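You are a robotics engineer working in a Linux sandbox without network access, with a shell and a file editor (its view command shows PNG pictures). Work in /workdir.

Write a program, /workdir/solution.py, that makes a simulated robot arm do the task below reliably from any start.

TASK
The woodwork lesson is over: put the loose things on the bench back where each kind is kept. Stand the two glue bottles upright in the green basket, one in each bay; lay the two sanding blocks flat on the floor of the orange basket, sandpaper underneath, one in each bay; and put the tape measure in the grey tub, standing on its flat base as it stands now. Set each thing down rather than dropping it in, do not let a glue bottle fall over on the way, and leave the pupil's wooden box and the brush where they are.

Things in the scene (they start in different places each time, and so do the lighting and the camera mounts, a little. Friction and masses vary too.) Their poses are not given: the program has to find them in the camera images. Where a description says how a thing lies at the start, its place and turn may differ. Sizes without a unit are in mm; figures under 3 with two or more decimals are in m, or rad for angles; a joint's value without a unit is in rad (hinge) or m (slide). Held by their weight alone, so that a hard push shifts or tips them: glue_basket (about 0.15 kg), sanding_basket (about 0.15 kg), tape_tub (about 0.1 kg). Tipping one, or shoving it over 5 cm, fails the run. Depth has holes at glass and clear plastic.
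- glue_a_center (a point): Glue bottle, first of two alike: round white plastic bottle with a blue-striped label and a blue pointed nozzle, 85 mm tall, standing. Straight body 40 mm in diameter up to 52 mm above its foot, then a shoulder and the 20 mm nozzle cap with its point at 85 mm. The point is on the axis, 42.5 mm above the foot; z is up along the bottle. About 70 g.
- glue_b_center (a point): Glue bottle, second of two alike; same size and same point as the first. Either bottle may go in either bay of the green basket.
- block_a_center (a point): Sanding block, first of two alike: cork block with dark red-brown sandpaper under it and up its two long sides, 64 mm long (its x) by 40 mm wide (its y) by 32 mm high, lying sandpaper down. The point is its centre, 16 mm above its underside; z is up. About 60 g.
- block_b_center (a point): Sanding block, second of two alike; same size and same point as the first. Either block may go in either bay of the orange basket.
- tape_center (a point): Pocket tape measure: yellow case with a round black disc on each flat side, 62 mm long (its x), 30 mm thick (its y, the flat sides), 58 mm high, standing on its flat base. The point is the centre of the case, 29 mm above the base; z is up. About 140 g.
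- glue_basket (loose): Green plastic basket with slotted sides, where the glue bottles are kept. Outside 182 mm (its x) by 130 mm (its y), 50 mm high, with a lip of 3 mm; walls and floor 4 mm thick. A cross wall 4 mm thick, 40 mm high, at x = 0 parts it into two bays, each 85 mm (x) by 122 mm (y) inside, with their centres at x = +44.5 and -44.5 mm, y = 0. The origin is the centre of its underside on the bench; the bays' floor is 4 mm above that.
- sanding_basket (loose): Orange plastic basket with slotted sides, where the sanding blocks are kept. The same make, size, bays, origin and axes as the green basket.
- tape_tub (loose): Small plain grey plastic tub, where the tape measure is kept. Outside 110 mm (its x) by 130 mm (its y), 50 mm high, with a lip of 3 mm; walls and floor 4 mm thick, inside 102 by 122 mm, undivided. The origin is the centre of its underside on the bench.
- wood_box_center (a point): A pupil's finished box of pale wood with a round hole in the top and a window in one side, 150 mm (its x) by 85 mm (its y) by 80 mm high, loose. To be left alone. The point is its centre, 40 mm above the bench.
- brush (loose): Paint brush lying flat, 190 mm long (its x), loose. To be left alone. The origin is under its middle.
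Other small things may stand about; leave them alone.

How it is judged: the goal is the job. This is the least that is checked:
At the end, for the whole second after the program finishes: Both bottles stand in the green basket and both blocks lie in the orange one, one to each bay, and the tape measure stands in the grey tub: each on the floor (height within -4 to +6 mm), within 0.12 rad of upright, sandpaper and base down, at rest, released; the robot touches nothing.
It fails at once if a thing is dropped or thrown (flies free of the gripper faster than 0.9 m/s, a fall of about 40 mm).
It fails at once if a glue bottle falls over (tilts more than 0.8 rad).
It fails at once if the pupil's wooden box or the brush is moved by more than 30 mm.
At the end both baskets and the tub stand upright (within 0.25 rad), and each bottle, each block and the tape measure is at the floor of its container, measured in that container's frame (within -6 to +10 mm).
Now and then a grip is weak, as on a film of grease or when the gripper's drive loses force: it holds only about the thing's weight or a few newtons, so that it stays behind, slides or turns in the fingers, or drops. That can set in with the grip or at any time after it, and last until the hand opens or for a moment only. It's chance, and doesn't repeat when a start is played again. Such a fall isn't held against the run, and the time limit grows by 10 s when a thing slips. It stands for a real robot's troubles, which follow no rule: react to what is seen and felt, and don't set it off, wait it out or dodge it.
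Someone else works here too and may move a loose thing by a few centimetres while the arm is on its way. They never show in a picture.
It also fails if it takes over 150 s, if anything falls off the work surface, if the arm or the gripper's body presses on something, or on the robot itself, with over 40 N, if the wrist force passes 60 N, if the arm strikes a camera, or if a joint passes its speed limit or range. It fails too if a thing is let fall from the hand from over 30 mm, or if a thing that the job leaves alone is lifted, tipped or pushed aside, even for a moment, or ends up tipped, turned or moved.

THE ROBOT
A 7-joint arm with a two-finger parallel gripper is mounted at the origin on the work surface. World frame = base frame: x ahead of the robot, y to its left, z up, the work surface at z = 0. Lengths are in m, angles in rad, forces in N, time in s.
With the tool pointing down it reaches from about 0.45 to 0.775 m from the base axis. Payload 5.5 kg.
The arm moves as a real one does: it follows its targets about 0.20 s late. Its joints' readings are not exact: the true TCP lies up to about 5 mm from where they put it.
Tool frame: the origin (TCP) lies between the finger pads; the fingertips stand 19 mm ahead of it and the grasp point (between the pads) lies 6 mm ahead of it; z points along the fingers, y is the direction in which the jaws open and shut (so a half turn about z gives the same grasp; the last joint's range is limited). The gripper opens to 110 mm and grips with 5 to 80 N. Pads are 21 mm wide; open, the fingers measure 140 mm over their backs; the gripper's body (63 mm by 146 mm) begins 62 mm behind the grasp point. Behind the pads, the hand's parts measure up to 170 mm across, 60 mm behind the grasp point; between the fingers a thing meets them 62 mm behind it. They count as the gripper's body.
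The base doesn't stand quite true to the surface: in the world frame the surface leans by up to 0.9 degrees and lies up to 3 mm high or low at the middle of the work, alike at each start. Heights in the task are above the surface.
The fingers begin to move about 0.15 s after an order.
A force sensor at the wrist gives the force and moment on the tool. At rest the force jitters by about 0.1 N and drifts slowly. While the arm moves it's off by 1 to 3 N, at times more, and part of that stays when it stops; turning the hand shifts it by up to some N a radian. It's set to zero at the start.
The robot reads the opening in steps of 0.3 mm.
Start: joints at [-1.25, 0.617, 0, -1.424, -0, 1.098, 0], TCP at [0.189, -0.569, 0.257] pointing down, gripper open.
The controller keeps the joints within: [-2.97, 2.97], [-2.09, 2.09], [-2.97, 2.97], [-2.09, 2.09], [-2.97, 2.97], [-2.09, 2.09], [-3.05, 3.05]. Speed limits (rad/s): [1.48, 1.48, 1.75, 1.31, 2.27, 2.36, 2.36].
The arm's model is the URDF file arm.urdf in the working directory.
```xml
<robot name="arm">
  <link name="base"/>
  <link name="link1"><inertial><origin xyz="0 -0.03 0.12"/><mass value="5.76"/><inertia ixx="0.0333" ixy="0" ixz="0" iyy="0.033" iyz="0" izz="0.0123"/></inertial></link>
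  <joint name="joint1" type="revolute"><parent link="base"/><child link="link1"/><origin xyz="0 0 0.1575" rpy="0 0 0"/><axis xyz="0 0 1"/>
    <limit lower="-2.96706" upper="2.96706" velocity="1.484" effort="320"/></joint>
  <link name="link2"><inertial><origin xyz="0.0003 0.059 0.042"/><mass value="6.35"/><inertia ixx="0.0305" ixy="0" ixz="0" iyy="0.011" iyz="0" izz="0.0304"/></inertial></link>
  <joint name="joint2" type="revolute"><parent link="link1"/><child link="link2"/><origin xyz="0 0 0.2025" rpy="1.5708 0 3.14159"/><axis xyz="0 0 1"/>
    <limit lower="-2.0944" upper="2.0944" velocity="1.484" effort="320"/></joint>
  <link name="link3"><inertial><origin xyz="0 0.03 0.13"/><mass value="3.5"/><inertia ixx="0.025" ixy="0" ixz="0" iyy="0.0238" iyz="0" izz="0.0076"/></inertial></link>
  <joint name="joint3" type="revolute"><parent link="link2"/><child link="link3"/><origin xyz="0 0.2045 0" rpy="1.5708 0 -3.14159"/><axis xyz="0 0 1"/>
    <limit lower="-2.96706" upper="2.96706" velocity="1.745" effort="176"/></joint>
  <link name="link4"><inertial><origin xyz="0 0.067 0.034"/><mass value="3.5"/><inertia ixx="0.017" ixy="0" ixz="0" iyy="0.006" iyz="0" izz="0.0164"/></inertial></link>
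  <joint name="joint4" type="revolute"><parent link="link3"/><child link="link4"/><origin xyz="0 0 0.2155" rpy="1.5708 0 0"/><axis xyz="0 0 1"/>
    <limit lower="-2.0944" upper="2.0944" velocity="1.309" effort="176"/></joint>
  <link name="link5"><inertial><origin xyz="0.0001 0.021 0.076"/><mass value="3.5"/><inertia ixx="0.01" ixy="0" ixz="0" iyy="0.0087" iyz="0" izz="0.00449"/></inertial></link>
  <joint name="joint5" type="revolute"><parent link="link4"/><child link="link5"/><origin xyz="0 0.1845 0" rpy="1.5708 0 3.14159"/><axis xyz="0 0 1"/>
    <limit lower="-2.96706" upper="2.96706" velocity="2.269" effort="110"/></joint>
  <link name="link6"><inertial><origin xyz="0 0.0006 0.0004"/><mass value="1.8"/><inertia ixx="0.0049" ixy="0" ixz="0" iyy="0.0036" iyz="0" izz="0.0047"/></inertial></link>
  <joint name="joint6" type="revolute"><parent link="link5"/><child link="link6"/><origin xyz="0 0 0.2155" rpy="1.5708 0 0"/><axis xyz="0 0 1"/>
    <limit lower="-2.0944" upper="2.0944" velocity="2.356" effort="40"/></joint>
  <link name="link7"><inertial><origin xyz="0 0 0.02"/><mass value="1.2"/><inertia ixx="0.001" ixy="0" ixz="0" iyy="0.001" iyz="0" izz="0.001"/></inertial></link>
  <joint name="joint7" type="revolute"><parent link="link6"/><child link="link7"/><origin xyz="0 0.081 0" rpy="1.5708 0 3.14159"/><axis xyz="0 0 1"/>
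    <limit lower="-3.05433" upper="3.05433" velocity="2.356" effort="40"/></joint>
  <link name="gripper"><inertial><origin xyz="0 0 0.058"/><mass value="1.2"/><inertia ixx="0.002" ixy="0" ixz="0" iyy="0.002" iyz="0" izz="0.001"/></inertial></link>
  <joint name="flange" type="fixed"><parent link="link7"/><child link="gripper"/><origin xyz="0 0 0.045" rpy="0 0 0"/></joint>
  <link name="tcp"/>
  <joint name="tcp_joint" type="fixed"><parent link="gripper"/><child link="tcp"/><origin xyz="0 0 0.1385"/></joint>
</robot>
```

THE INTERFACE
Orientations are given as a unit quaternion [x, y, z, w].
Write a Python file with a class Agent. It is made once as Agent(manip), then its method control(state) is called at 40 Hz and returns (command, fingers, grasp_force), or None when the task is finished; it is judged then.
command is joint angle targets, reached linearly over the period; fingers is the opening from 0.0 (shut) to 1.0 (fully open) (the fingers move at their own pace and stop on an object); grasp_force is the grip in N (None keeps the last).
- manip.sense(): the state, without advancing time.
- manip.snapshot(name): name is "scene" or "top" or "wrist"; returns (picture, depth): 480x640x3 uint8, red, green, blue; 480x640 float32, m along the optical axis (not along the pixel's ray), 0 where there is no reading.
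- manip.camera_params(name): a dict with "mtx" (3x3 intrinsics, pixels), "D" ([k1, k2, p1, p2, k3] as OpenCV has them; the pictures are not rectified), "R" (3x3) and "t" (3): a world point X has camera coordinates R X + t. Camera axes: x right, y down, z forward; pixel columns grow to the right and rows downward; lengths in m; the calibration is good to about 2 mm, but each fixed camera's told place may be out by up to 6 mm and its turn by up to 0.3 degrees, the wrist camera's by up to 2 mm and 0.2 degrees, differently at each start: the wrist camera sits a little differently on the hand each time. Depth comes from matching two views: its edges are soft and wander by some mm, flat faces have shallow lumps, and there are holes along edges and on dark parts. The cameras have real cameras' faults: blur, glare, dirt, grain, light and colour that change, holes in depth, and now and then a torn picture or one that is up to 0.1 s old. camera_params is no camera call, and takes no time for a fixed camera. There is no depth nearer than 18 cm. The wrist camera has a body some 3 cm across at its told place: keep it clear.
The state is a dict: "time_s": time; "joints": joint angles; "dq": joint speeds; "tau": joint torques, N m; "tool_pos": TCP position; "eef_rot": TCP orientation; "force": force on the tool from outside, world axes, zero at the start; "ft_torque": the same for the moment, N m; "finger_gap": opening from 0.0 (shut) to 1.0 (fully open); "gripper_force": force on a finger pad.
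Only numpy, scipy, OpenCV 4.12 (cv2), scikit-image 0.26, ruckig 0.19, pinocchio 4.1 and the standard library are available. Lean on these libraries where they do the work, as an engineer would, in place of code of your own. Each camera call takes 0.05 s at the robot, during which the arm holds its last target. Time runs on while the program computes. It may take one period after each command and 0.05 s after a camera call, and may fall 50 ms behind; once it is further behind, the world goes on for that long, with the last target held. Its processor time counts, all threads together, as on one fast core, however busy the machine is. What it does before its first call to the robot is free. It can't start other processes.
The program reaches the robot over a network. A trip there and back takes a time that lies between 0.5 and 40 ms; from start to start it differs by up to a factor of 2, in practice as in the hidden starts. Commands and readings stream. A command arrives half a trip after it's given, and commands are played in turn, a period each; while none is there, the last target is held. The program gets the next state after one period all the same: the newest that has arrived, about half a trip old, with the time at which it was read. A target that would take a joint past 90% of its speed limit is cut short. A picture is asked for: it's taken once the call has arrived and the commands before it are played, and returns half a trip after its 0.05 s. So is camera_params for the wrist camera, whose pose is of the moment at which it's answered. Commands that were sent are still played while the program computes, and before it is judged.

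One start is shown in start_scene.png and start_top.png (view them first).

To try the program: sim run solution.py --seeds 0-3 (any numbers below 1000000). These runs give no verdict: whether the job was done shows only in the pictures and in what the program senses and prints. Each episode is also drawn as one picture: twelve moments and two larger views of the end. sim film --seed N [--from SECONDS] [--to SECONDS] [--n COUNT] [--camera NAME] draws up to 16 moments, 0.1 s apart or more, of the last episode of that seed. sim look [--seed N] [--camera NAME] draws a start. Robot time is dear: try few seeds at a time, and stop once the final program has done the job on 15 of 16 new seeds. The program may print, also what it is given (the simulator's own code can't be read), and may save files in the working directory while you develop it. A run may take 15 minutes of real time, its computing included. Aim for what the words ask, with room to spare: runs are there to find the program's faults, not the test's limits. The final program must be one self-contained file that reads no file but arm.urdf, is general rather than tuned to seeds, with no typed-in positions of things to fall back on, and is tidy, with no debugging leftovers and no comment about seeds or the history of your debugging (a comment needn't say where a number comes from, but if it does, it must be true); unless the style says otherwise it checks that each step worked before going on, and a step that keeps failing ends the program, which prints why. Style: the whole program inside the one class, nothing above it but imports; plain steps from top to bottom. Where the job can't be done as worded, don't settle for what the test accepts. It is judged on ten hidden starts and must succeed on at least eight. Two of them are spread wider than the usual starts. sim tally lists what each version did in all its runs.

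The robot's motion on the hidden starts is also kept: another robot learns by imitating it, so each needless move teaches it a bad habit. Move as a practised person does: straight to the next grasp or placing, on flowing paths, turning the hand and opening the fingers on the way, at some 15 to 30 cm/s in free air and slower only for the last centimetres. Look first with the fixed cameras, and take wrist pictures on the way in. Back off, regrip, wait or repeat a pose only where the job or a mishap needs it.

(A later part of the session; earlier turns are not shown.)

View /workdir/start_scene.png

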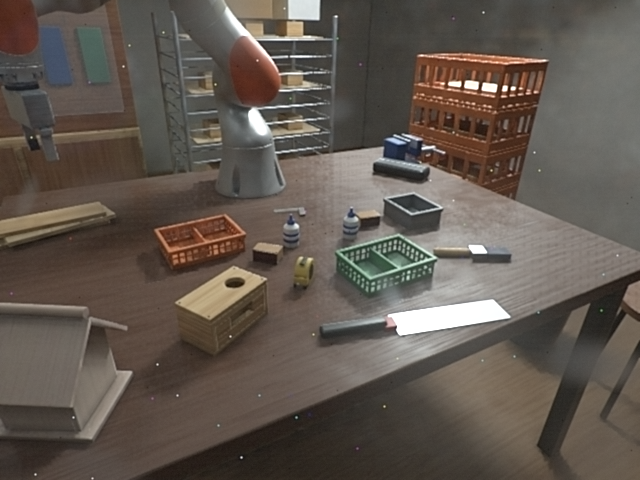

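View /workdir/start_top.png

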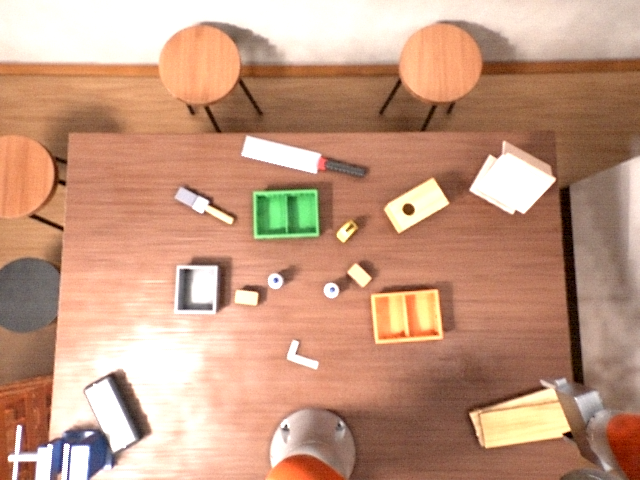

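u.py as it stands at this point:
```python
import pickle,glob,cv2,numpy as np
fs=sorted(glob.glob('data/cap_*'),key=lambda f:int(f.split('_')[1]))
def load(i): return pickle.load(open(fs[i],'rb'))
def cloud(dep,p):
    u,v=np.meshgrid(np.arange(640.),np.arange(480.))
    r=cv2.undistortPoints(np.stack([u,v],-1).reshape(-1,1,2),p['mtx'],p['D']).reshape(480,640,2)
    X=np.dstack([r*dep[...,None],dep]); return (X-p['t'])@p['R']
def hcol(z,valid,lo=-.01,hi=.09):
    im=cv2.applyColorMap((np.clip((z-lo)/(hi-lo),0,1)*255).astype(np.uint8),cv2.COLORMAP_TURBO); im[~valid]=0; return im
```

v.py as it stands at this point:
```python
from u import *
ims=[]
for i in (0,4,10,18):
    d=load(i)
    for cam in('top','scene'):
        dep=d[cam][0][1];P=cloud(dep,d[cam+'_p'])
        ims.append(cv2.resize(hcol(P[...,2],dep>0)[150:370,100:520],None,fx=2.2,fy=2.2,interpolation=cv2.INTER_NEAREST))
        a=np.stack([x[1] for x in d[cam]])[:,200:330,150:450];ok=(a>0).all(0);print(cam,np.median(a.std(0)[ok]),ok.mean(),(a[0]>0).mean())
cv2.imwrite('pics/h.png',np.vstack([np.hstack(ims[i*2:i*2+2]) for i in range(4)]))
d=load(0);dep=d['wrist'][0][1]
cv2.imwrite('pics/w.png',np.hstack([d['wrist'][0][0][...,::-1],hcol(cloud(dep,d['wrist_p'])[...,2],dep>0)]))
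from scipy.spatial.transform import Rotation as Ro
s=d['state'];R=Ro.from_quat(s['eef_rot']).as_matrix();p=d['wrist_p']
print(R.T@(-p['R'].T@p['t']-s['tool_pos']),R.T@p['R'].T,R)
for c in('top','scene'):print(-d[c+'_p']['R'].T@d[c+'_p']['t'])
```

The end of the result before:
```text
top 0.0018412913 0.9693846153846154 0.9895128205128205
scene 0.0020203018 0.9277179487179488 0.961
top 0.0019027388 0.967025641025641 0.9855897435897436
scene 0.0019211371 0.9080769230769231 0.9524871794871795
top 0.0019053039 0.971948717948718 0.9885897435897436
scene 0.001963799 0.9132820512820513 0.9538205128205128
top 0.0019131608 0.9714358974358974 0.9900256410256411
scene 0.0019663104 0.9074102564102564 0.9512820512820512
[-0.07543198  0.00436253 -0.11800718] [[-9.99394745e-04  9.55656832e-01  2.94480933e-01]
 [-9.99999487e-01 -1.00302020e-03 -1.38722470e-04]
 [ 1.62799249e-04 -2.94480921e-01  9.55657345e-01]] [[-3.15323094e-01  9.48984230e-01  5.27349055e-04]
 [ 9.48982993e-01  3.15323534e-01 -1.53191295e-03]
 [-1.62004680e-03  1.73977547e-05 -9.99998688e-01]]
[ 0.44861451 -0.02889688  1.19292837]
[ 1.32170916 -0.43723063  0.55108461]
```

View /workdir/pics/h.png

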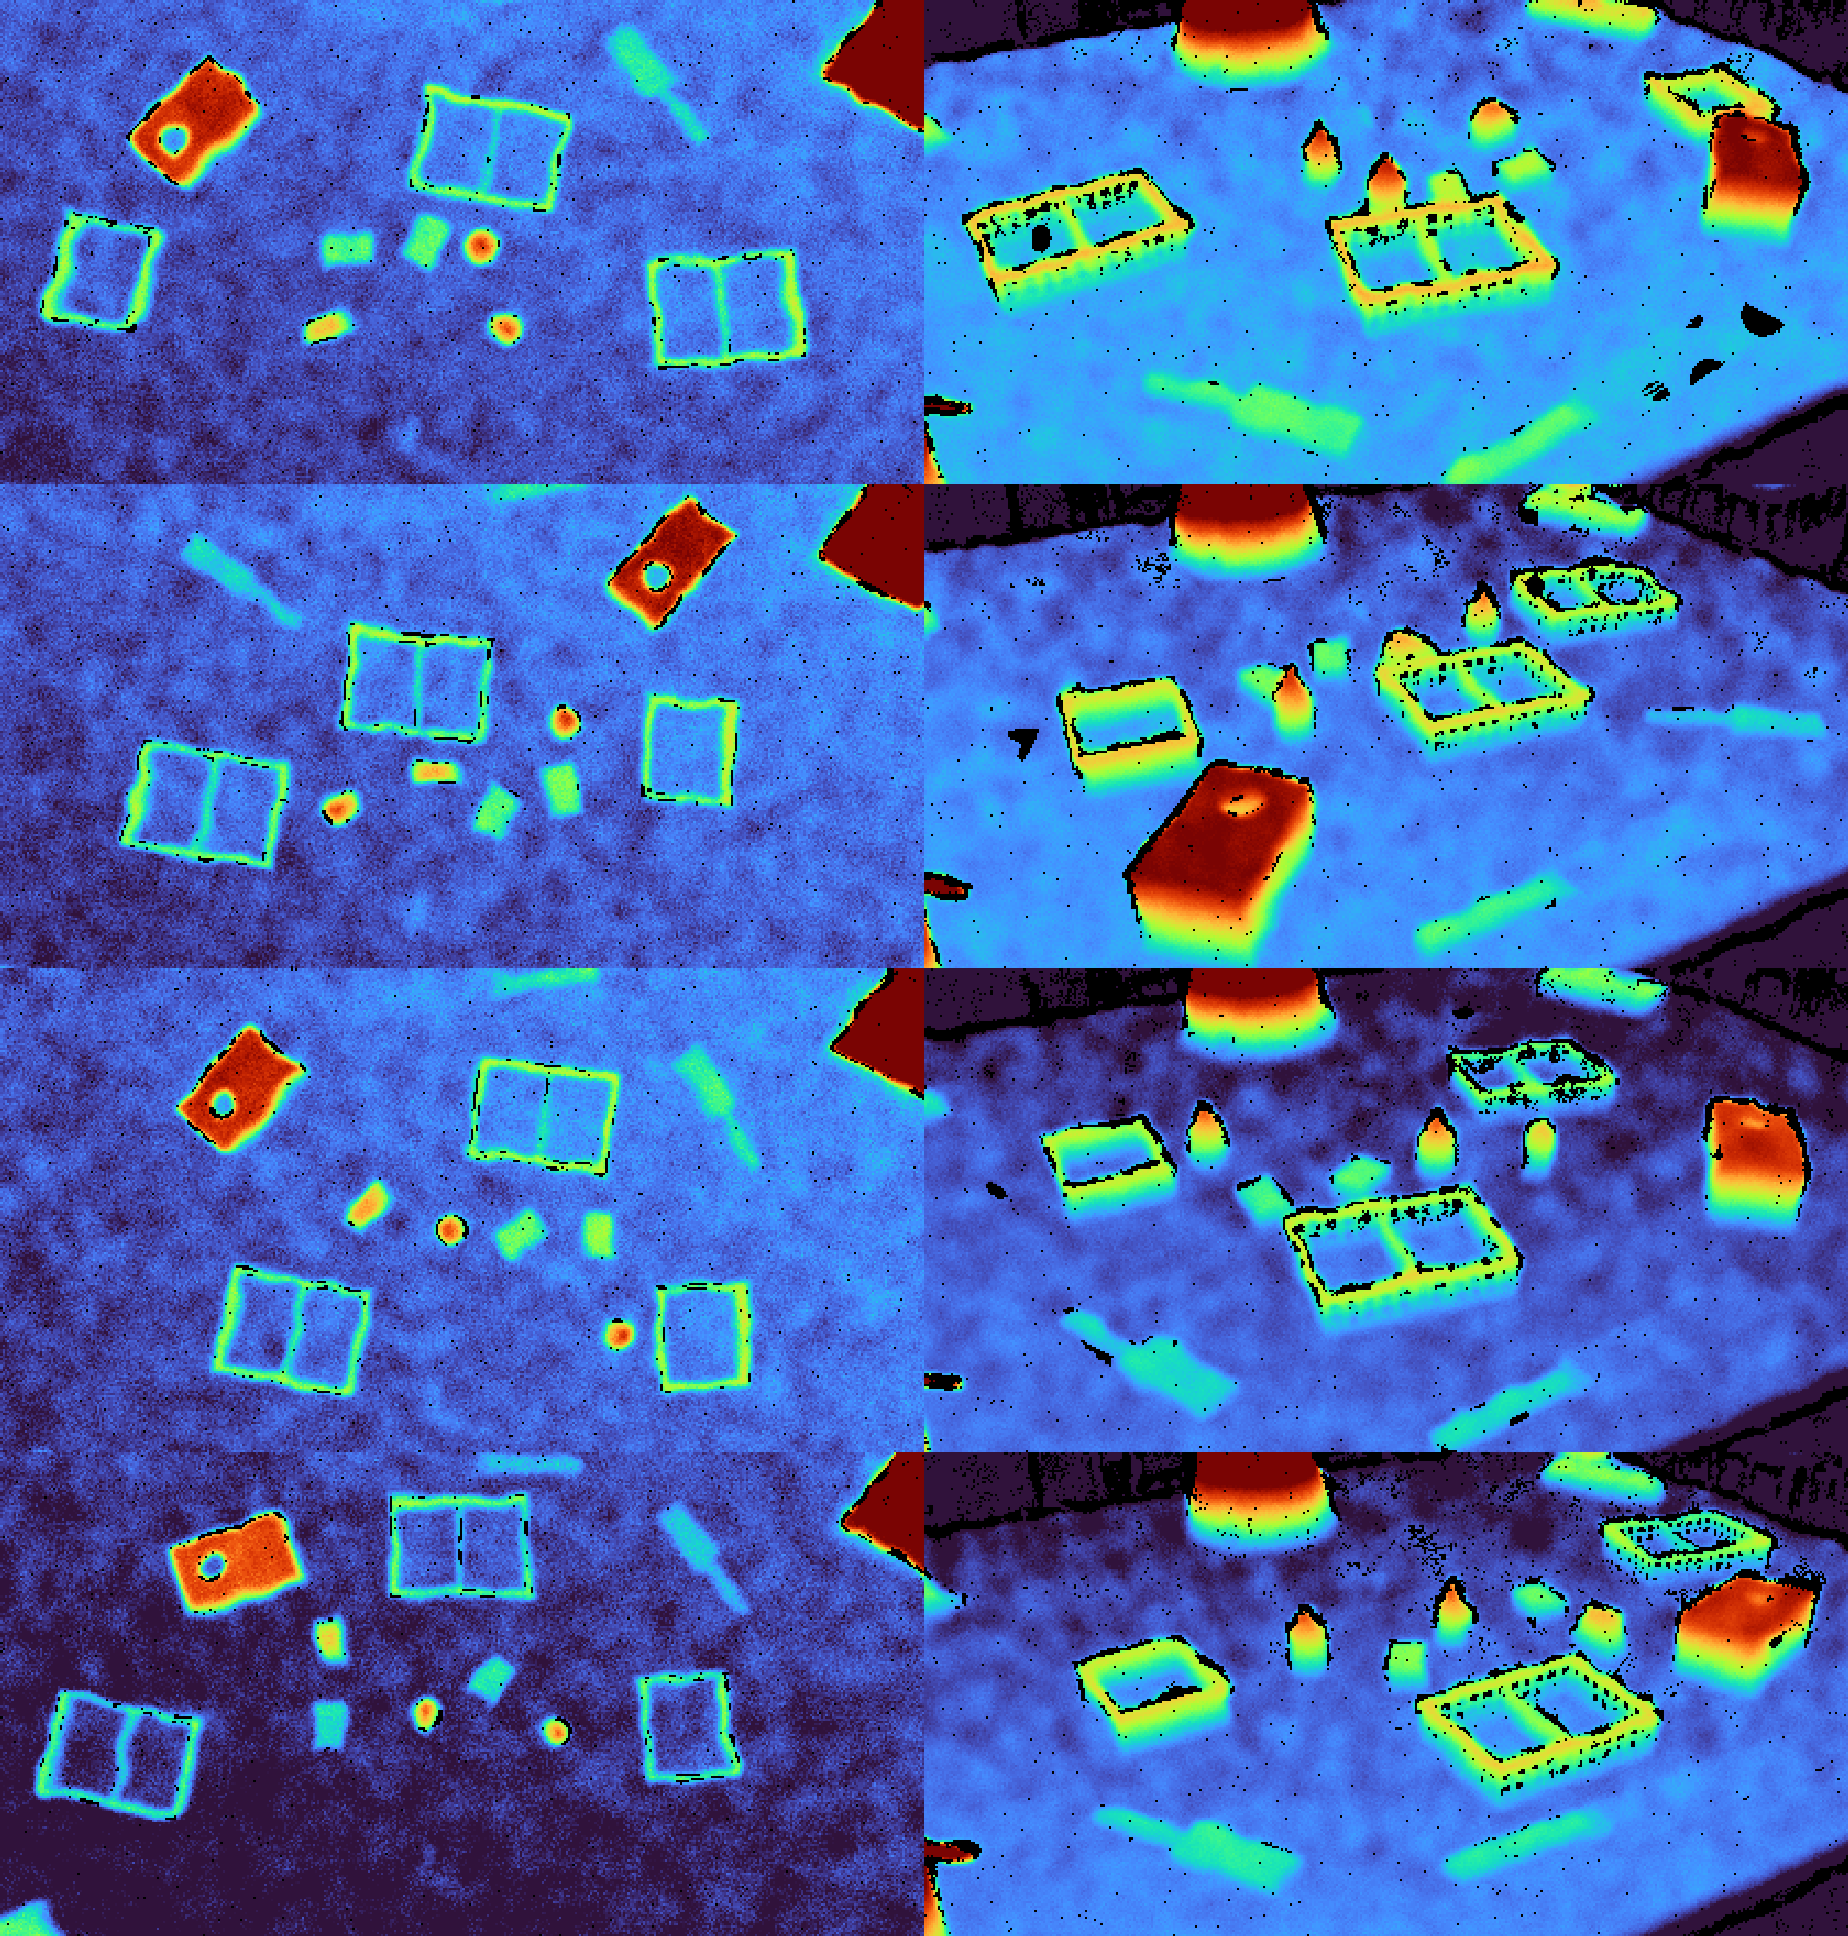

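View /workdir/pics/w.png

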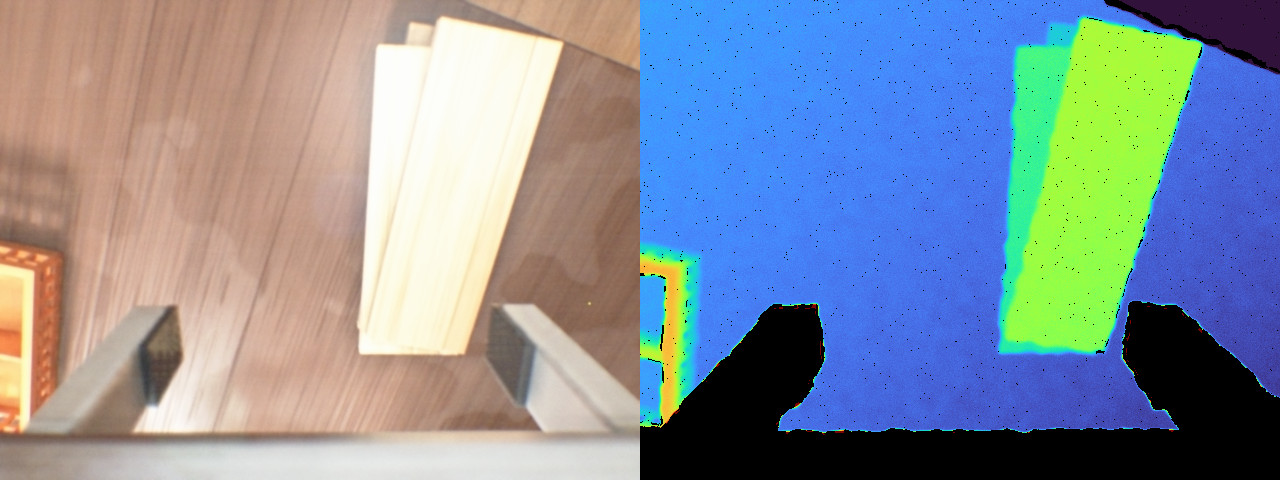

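```bash
cd /workdir; cat > solution.py <<'E'
import cv2
import numpy as np
import pinocchio as pin
from ruckig import InputParameter, Ruckig, Trajectory
from scipy.spatial.transform import Rotation
from types import SimpleNamespace


class Agent:
    DT = 0.025
    CELL = 0.002
    BENCH = (0.16, -0.66, 0.96, 0.66)
    TIP = 0.013
    PALM = 0.060
    FINGER = 0.015
    PAD = 0.021
    STROKE = 0.110
    GRIP = 25.0
    FLOOR = 0.004
    SIZE = {"bottle": (0.040, 0.040, 0.085), "block": (0.064, 0.040, 0.032), "tape": (0.062, 0.030, 0.058),
            "basket": (0.188, 0.136, 0.050), "tub": (0.116, 0.136, 0.050)}
    HOLD = {"bottle": 0.039, "block": 0.024, "tape": 0.035}

    def __init__(self, manip):
        cv2.setNumThreads(1)
        self.manip = manip
        self.model = pin.buildModelFromUrdf("arm.urdf")
        self.data = self.model.createData()
        self.tcp = self.model.getFrameId("tcp")
        self.rays = {}
        self.steps = self.job()

    def control(self, state):
        self.state = state
        return next(self.steps, None)

    # ---- perception
    def relief(self, kind, x, y):
        """Height of a kind of thing over the points x, y of its own frame."""
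        length, width, height = self.SIZE[kind]
        edge = np.maximum(abs(x) - length / 2, abs(y) - width / 2)
        if kind == "bottle":
            return np.interp(np.hypot(x, y), [0, .005, .010, .011, .020], [.085, .074, .072, .063, .052], right=0)
        if kind == "tape":
            return (edge < 0) * (0.029 + 0.029 * np.sqrt(np.maximum(1 - (x / 0.032) ** 2, 0)))
        if kind == "block":
            return (edge < 0) * height
        z = np.where(edge > -0.007, height, self.FLOOR)
        if kind == "basket":
            z = np.maximum(z, 0.040 * (abs(x) < 0.0025))
        return z * (edge < 0)

    def template(self, kind, yaw, cell, blur):
        length, width, _ = self.SIZE[kind]
        c, s = np.cos(yaw), np.sin(yaw)
        n = int((np.hypot(length, width) / 2 + 0.010) / cell)
        u, v = np.mgrid[-n:n + 1, -n:n + 1].astype(np.float32) * cell
        x, y = c * u + s * v, c * v - s * u
        z = cv2.GaussianBlur(self.relief(kind, x, y).astype(np.float32), (0, 0), blur / cell)
        edge = np.maximum(abs(x) - length / 2, abs(y) - width / 2)
        mask = edge < 0.009
        if kind in ("basket", "tub"):
            mask &= (edge > -0.017) | (abs(x) < 0.010)
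        return z * mask, mask.astype(np.float32)

    def points(self, depth, camera, R, t, step=1):
        depth = depth[::step, ::step]
        seen = depth > 0
        return (self.rays[camera][::step, ::step][seen] * depth[seen][:, None] - t.astype(np.float32)) @ R.astype(np.float32)

    def plane(self, p):
        """Bench plane (a, b, c) with z = a x + b y + c."""
        p = p[abs(p[:, 2]) < 0.06]
        p = p[::max(1, len(p) // 3000)].astype(float)
        A = np.c_[p[:, :2], np.ones(len(p))]
        fit = np.array([0, 0, np.percentile(p[:, 2], 30)])
        for band in (0.015, 0.008, 0.005, 0.003):
            near = abs(p[:, 2] - A @ fit) < band
            fit = np.linalg.lstsq(A[near], p[near, 2], rcond=None)[0]
        return fit

    def height_map(self, p, plane, box):
        x0, y0, x1, y1 = box
        z = np.full((round((x1 - x0) / self.CELL), round((y1 - y0) / self.CELL)), -1, np.float32)
        i, j = np.rint((p[:, 0] - x0) / self.CELL).astype(int), np.rint((p[:, 1] - y0) / self.CELL).astype(int)
        h = (p[:, 2] - p[:, :2] @ plane[:2] - plane[2]).astype(np.float32)
        ok = (i >= 0) & (j >= 0) & (i < z.shape[0]) & (j < z.shape[1]) & (h > -0.02) & (h < 0.2)
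        np.maximum.at(z.reshape(-1), i[ok] * z.shape[1] + j[ok], h[ok])
        seen = (z > -1).astype(np.float32)
        weight = cv2.blur(seen, (3, 3))
        z = np.where(seen > 0, z, cv2.blur(z * seen, (3, 3)) / np.maximum(weight, 1e-3))
        seen = np.maximum(seen, weight > 0.3).astype(np.float32)
        return SimpleNamespace(z=z * seen, seen=seen, origin=np.array([x0, y0]))

    def misfit(self, z, seen, kind, yaw, cell, blur):
        shape, mask = self.template(kind, yaw, cell, blur)
        corr = lambda image, kernel: cv2.matchTemplate(image, kernel, cv2.TM_CCORR)
        energy, whole = corr(seen, shape ** 2), (shape ** 2).sum()
        error = corr(z * z, mask) - 2 * corr(z, shape) + energy
        return (error + 0.1 * (whole - energy)) / (energy + 1e-3 * whole), len(shape) // 2

    def match(self, view, kind, xy, yaws, reach, blur, coarse=1):
        cell = self.CELL * coarse
        n = int((np.hypot(*self.SIZE[kind][:2]) / 2 + 0.010) / cell) + int(reach / cell)
        centre = np.rint((xy - view.origin) / self.CELL)
        M = np.array([[coarse, 0, centre[1] - n * coarse], [0, coarse, centre[0] - n * coarse]], float)
        z, seen = (cv2.warpAffine(a, M, (2 * n + 1,) * 2, flags=cv2.INTER_NEAREST | cv2.WARP_INVERSE_MAP) for a in (view.z, view.seen))
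        cost = np.array([self.misfit(z, seen, kind, yaw, cell, blur)[0] for yaw in yaws])
        best = np.unravel_index(cost.argmin(), cost.shape)
        at = np.array(best, float)
        for axis, step in enumerate(np.eye(3, dtype=int)):
            if 0 < best[axis] < cost.shape[axis] - 1:
                a, b, c = cost[tuple(best - step)], cost[best], cost[tuple(best + step)]
                at[axis] += (a - c) / (2 * (a - 2 * b + c) + 1e-12)
        xy = view.origin + centre * self.CELL + (at[1:] - cost.shape[1] // 2) * cell
        return xy, np.interp(at[0], range(len(yaws)), yaws), cost[best]

    def search(self, view, kind, count, blur):
        z, seen = (np.ascontiguousarray(a[::2, ::2]) for a in (view.z, view.seen))
        yaws = [0.0] if kind == "bottle" else np.arange(0, np.pi, np.pi / (24 if kind in ("basket", "tub") else 10))
        fits = [self.misfit(z, seen, kind, yaw, 2 * self.CELL, max(blur, 0.004)) for yaw in yaws]
        cost, n = np.array([f[0] for f in fits]), fits[0][1]
        found = []
        for _ in range(count):
            k, i, j = np.unravel_index(cost.argmin(), cost.shape)
            xy = view.origin + np.array([i + n, j + n]) * 2 * self.CELL
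            near = [0.0] if kind == "bottle" else yaws[k] + yaws[1] * np.linspace(-1, 1, 7)
            xy, yaw, misfit = self.match(view, kind, xy, near, 0.009, blur)
            found.append(SimpleNamespace(kind=kind, xy=xy, yaw=yaw, misfit=misfit))
            r = int(min(self.SIZE[kind][:2]) * 0.8 / (2 * self.CELL))
            cost[:, max(i - r, 0):i + r + 1, max(j - r, 0):j + r + 1] = np.inf
        return found
    def job(self): yield
E
cat > t1.py <<'E'
from u import *
import time,solution
a=solution.Agent(None)
ims=[]
for i in range(24):
    d=load(i);pl=[]
    for c in('scene','wrist','top'):
        p=d[c+'_p']
        u,v=np.meshgrid(np.arange(640.),np.arange(480.))
        r=cv2.undistortPoints(np.stack([u,v],-1).reshape(-1,1,2),p['mtx'],p['D']).reshape(480,640,2)
        a.rays[c]=np.dstack([r,np.ones((480,640))]).astype(np.float32)
        P=a.points(d[c][0][1],c,p['R'],p['t'])
        if c!='wrist':P=P[(P[:,0]>.2)&(P[:,0]<.9)&(abs(P[:,1])<.55)]
        f=a.plane(P);pl.append([f[0]*1e3,f[1]*1e3,1e3*f@[.19,-.57,1]])
    t=time.time()
    view=a.height_map(P,f,a.BENCH);s=''
    im=hcol(view.z,view.seen>0)
    for k,n in(('basket',3),('tub',2),('bottle',3),('tape',2),('block',3)):
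        F=a.search(view,k,n,.004);s+=' '+k+' '+' '.join('%.2f'%o.misfit for o in F)
        for o in F[:-1]:
            c=(o.xy-view.origin)/a.CELL
            cv2.polylines(im,[np.int32(cv2.boxPoints(((c[1],c[0]),(a.SIZE[k][1]/a.CELL,a.SIZE[k][0]/a.CELL),-np.degrees(o.yaw))))],True,(255,255,255));cv2.putText(im,k[:2],(int(c[1])+10,int(c[0])),0,.5,(255,255,255))
    print(i,'%.2f'%(time.time()-t),s,np.round(pl,1).tolist());ims.append(im)
cv2.imwrite('pics/h.png',np.vstack([np.hstack(ims[i*3:i*3+3]) for i in range(4)]))
E
python3 t1.py
```

View /workdir/pics/h.png

```text
0 0.23  basket 0.22 0.25 0.50 tub 0.32 0.36 bottle 0.04 0.09 0.19 tape 0.03 0.18 block 0.04 0.03 0.17 [[7.3, -4.1, 9.7], [20.3, -11.8, 4.5], [11.2, -6.8, 0.5]]
1 0.22  basket 0.29 0.20 0.52 tub 0.38 0.37 bottle 0.05 0.04 0.29 tape 0.05 0.14 block 0.03 0.03 0.21 [[13.0, -5.4, -1.0], [18.8, -10.9, 4.8], [10.0, -3.0, 1.6]]
2 0.22  basket 0.22 0.23 0.61 tub 0.23 0.33 bottle 0.04 0.06 0.21 tape 0.03 0.17 block 0.05 0.06 0.20 [[8.0, -7.0, 8.9], [17.9, -12.2, 2.9], [11.6, -8.7, 7.1]]
3 0.23  basket 0.29 0.31 0.59 tub 0.37 0.34 bottle 0.08 0.08 0.21 tape 0.02 0.15 block 0.03 0.05 0.18 [[13.0, -9.8, 0.0], [18.7, -12.3, 5.7], [11.4, -11.4, 0.7]]
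4 0.22  basket 0.22 0.25 0.55 tub 0.28 0.31 bottle 0.03 0.07 0.24 tape 0.05 0.13 block 0.04 0.03 0.27 [[10.5, -10.1, 6.6], [17.2, -13.8, 2.7], [12.1, -7.5, 1.7]]
5 0.21  basket 0.20 0.26 0.58 tub 0.27 0.32 bottle 0.05 0.06 0.19 tape 0.05 0.15 block 0.03 0.04 0.21 [[11.7, -2.7, -2.7], [16.2, -13.4, 1.9], [15.5, -7.6, 3.6]]
6 0.22  basket 0.29 0.26 0.49 tub 0.37 0.39 bottle 0.03 0.05 0.26 tape 0.05 0.15 block 0.03 0.05 0.29 [[9.3, -6.4, 3.3], [16.4, -11.9, 2.0], [16.5, -8.7, -4.7]]
7 0.22  basket 0.26 0.21 0.59 tub 0.34 0.31 bottle 0.05 0.06 0.15 tape 0.06 0.14 block 0.04 0.05 0.19 [[14.7, -11.6, -1.4], [16.0, -12.8, 6.0], [12.7, -7.7, 6.1]]
8 0.22  basket 0.17 0.33 0.53 tub 0.16 0.35 bottle 0.06 0.06 0.19 tape 0.03 0.12 block 0.03 0.06 0.26 [[13.8, -7.1, 2.1], [18.4, -12.2, 6.1], [13.3, -12.5, 8.8]]
9 0.21  basket 0.28 0.28 0.61 tub 0.28 0.38 bottle 0.03 0.05 0.30 tape 0.04 0.16 block 0.02 0.05 0.23 [[13.7, -3.0, -2.0], [17.7, -15.3, 4.6], [12.4, -8.5, -2.6]]
10 0.21  basket 0.20 0.26 0.58 tub 0.28 0.36 bottle 0.03 0.04 0.27 tape 0.06 0.13 block 0.03 0.04 0.14 [[9.6, -9.0, 0.0], [14.6, -13.3, 3.6], [8.7, -8.3, 4.1]]
11 0.21  basket 0.20 0.25 0.45 tub 0.33 0.36 bottle 0.04 0.06 0.20 tape 0.03 0.17 block 0.05 0.04 0.18 [[15.7, -10.8, -6.4], [18.9, -12.4, 3.8], [13.8, -4.6, -0.8]]
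12 0.21  basket 0.19 0.21 0.56 tub 0.32 0.28 bottle 0.03 0.04 0.22 tape 0.05 0.17 block 0.04 0.06 0.21 [[15.3, -4.9, -0.8], [19.2, -12.8, 3.0], [12.4, -4.2, 2.2]]
13 0.23  basket 0.26 0.24 0.61 tub 0.30 0.37 bottle 0.04 0.04 0.24 tape 0.03 0.16 block 0.03 0.07 0.24 [[14.9, -8.2, -1.3], [16.4, -15.9, 2.5], [16.0, -7.9, -0.8]]
14 0.22  basket 0.27 0.30 0.61 tub 0.31 0.39 bottle 0.05 0.06 0.19 tape 0.03 0.16 block 0.03 0.04 0.21 [[15.0, -3.5, -4.3], [18.2, -9.7, 5.4], [10.9, -5.5, -2.8]]
15 0.22  basket 0.16 0.23 0.58 tub 0.31 0.28 bottle 0.03 0.07 0.25 tape 0.03 0.15 block 0.04 0.06 0.22 [[13.3, -3.9, 0.1], [19.1, -13.2, 3.4], [12.4, -9.9, 8.5]]
16 0.22  basket 0.29 0.23 0.55 tub 0.30 0.41 bottle 0.04 0.06 0.23 tape 0.06 0.16 block 0.06 0.05 0.27 [[11.9, -5.2, -3.3], [16.3, -13.0, 6.3], [13.2, -11.7, 5.7]]
17 0.23  basket 0.26 0.23 0.83 tub 0.39 0.42 bottle 0.08 0.07 0.23 tape 0.04 0.15 block 0.03 0.04 0.20 [[13.3, -8.4, 1.4], [16.2, -13.8, 4.8], [9.7, -5.8, 0.5]]
18 0.23  basket 0.30 0.24 0.54 tub 0.30 0.37 bottle 0.05 0.05 0.18 tape 0.05 0.20 block 0.05 0.04 0.19 [[15.6, -5.2, -1.4], [17.6, -13.4, 3.8], [13.2, -4.9, -8.1]]
19 0.24  basket 0.27 0.30 0.65 tub 0.34 0.43 bottle 0.03 0.05 0.21 tape 0.03 0.16 block 0.05 0.03 0.22 [[8.1, -7.3, 4.5], [18.0, -15.4, 2.6], [12.7, -6.3, -8.7]]
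20 0.23  basket 0.22 0.26 0.66 tub 0.32 0.35 bottle 0.05 0.06 0.23 tape 0.04 0.15 block 0.03 0.05 0.21 [[14.5, -4.0, 1.0], [15.8, -14.3, 5.2], [16.0, -4.4, 5.8]]
21 0.22  basket 0.20 0.20 0.56 tub 0.32 0.34 bottle 0.03 0.07 0.22 tape 0.03 0.14 block 0.03 0.06 0.16 [[14.0, -8.9, -0.4], [18.3, -10.9, 4.9], [11.1, -12.7, 14.9]]
22 0.23  basket 0.31 0.20 0.59 tub 0.27 0.32 bottle 0.02 0.05 0.21 tape 0.03 0.17 block 0.04 0.07 0.20 [[9.0, -5.7, 1.4], [17.6, -14.9, 3.9], [13.3, -6.9, 2.8]]
23 0.23  basket 0.29 0.34 0.60 tub 0.22 0.37 bottle 0.04 0.06 0.17 tape 0.04 0.14 block 0.04 0.05 0.21 [[11.6, -6.8, -0.2], [16.1, -12.0, 6.4], [12.8, -8.9, 0.3]]
```

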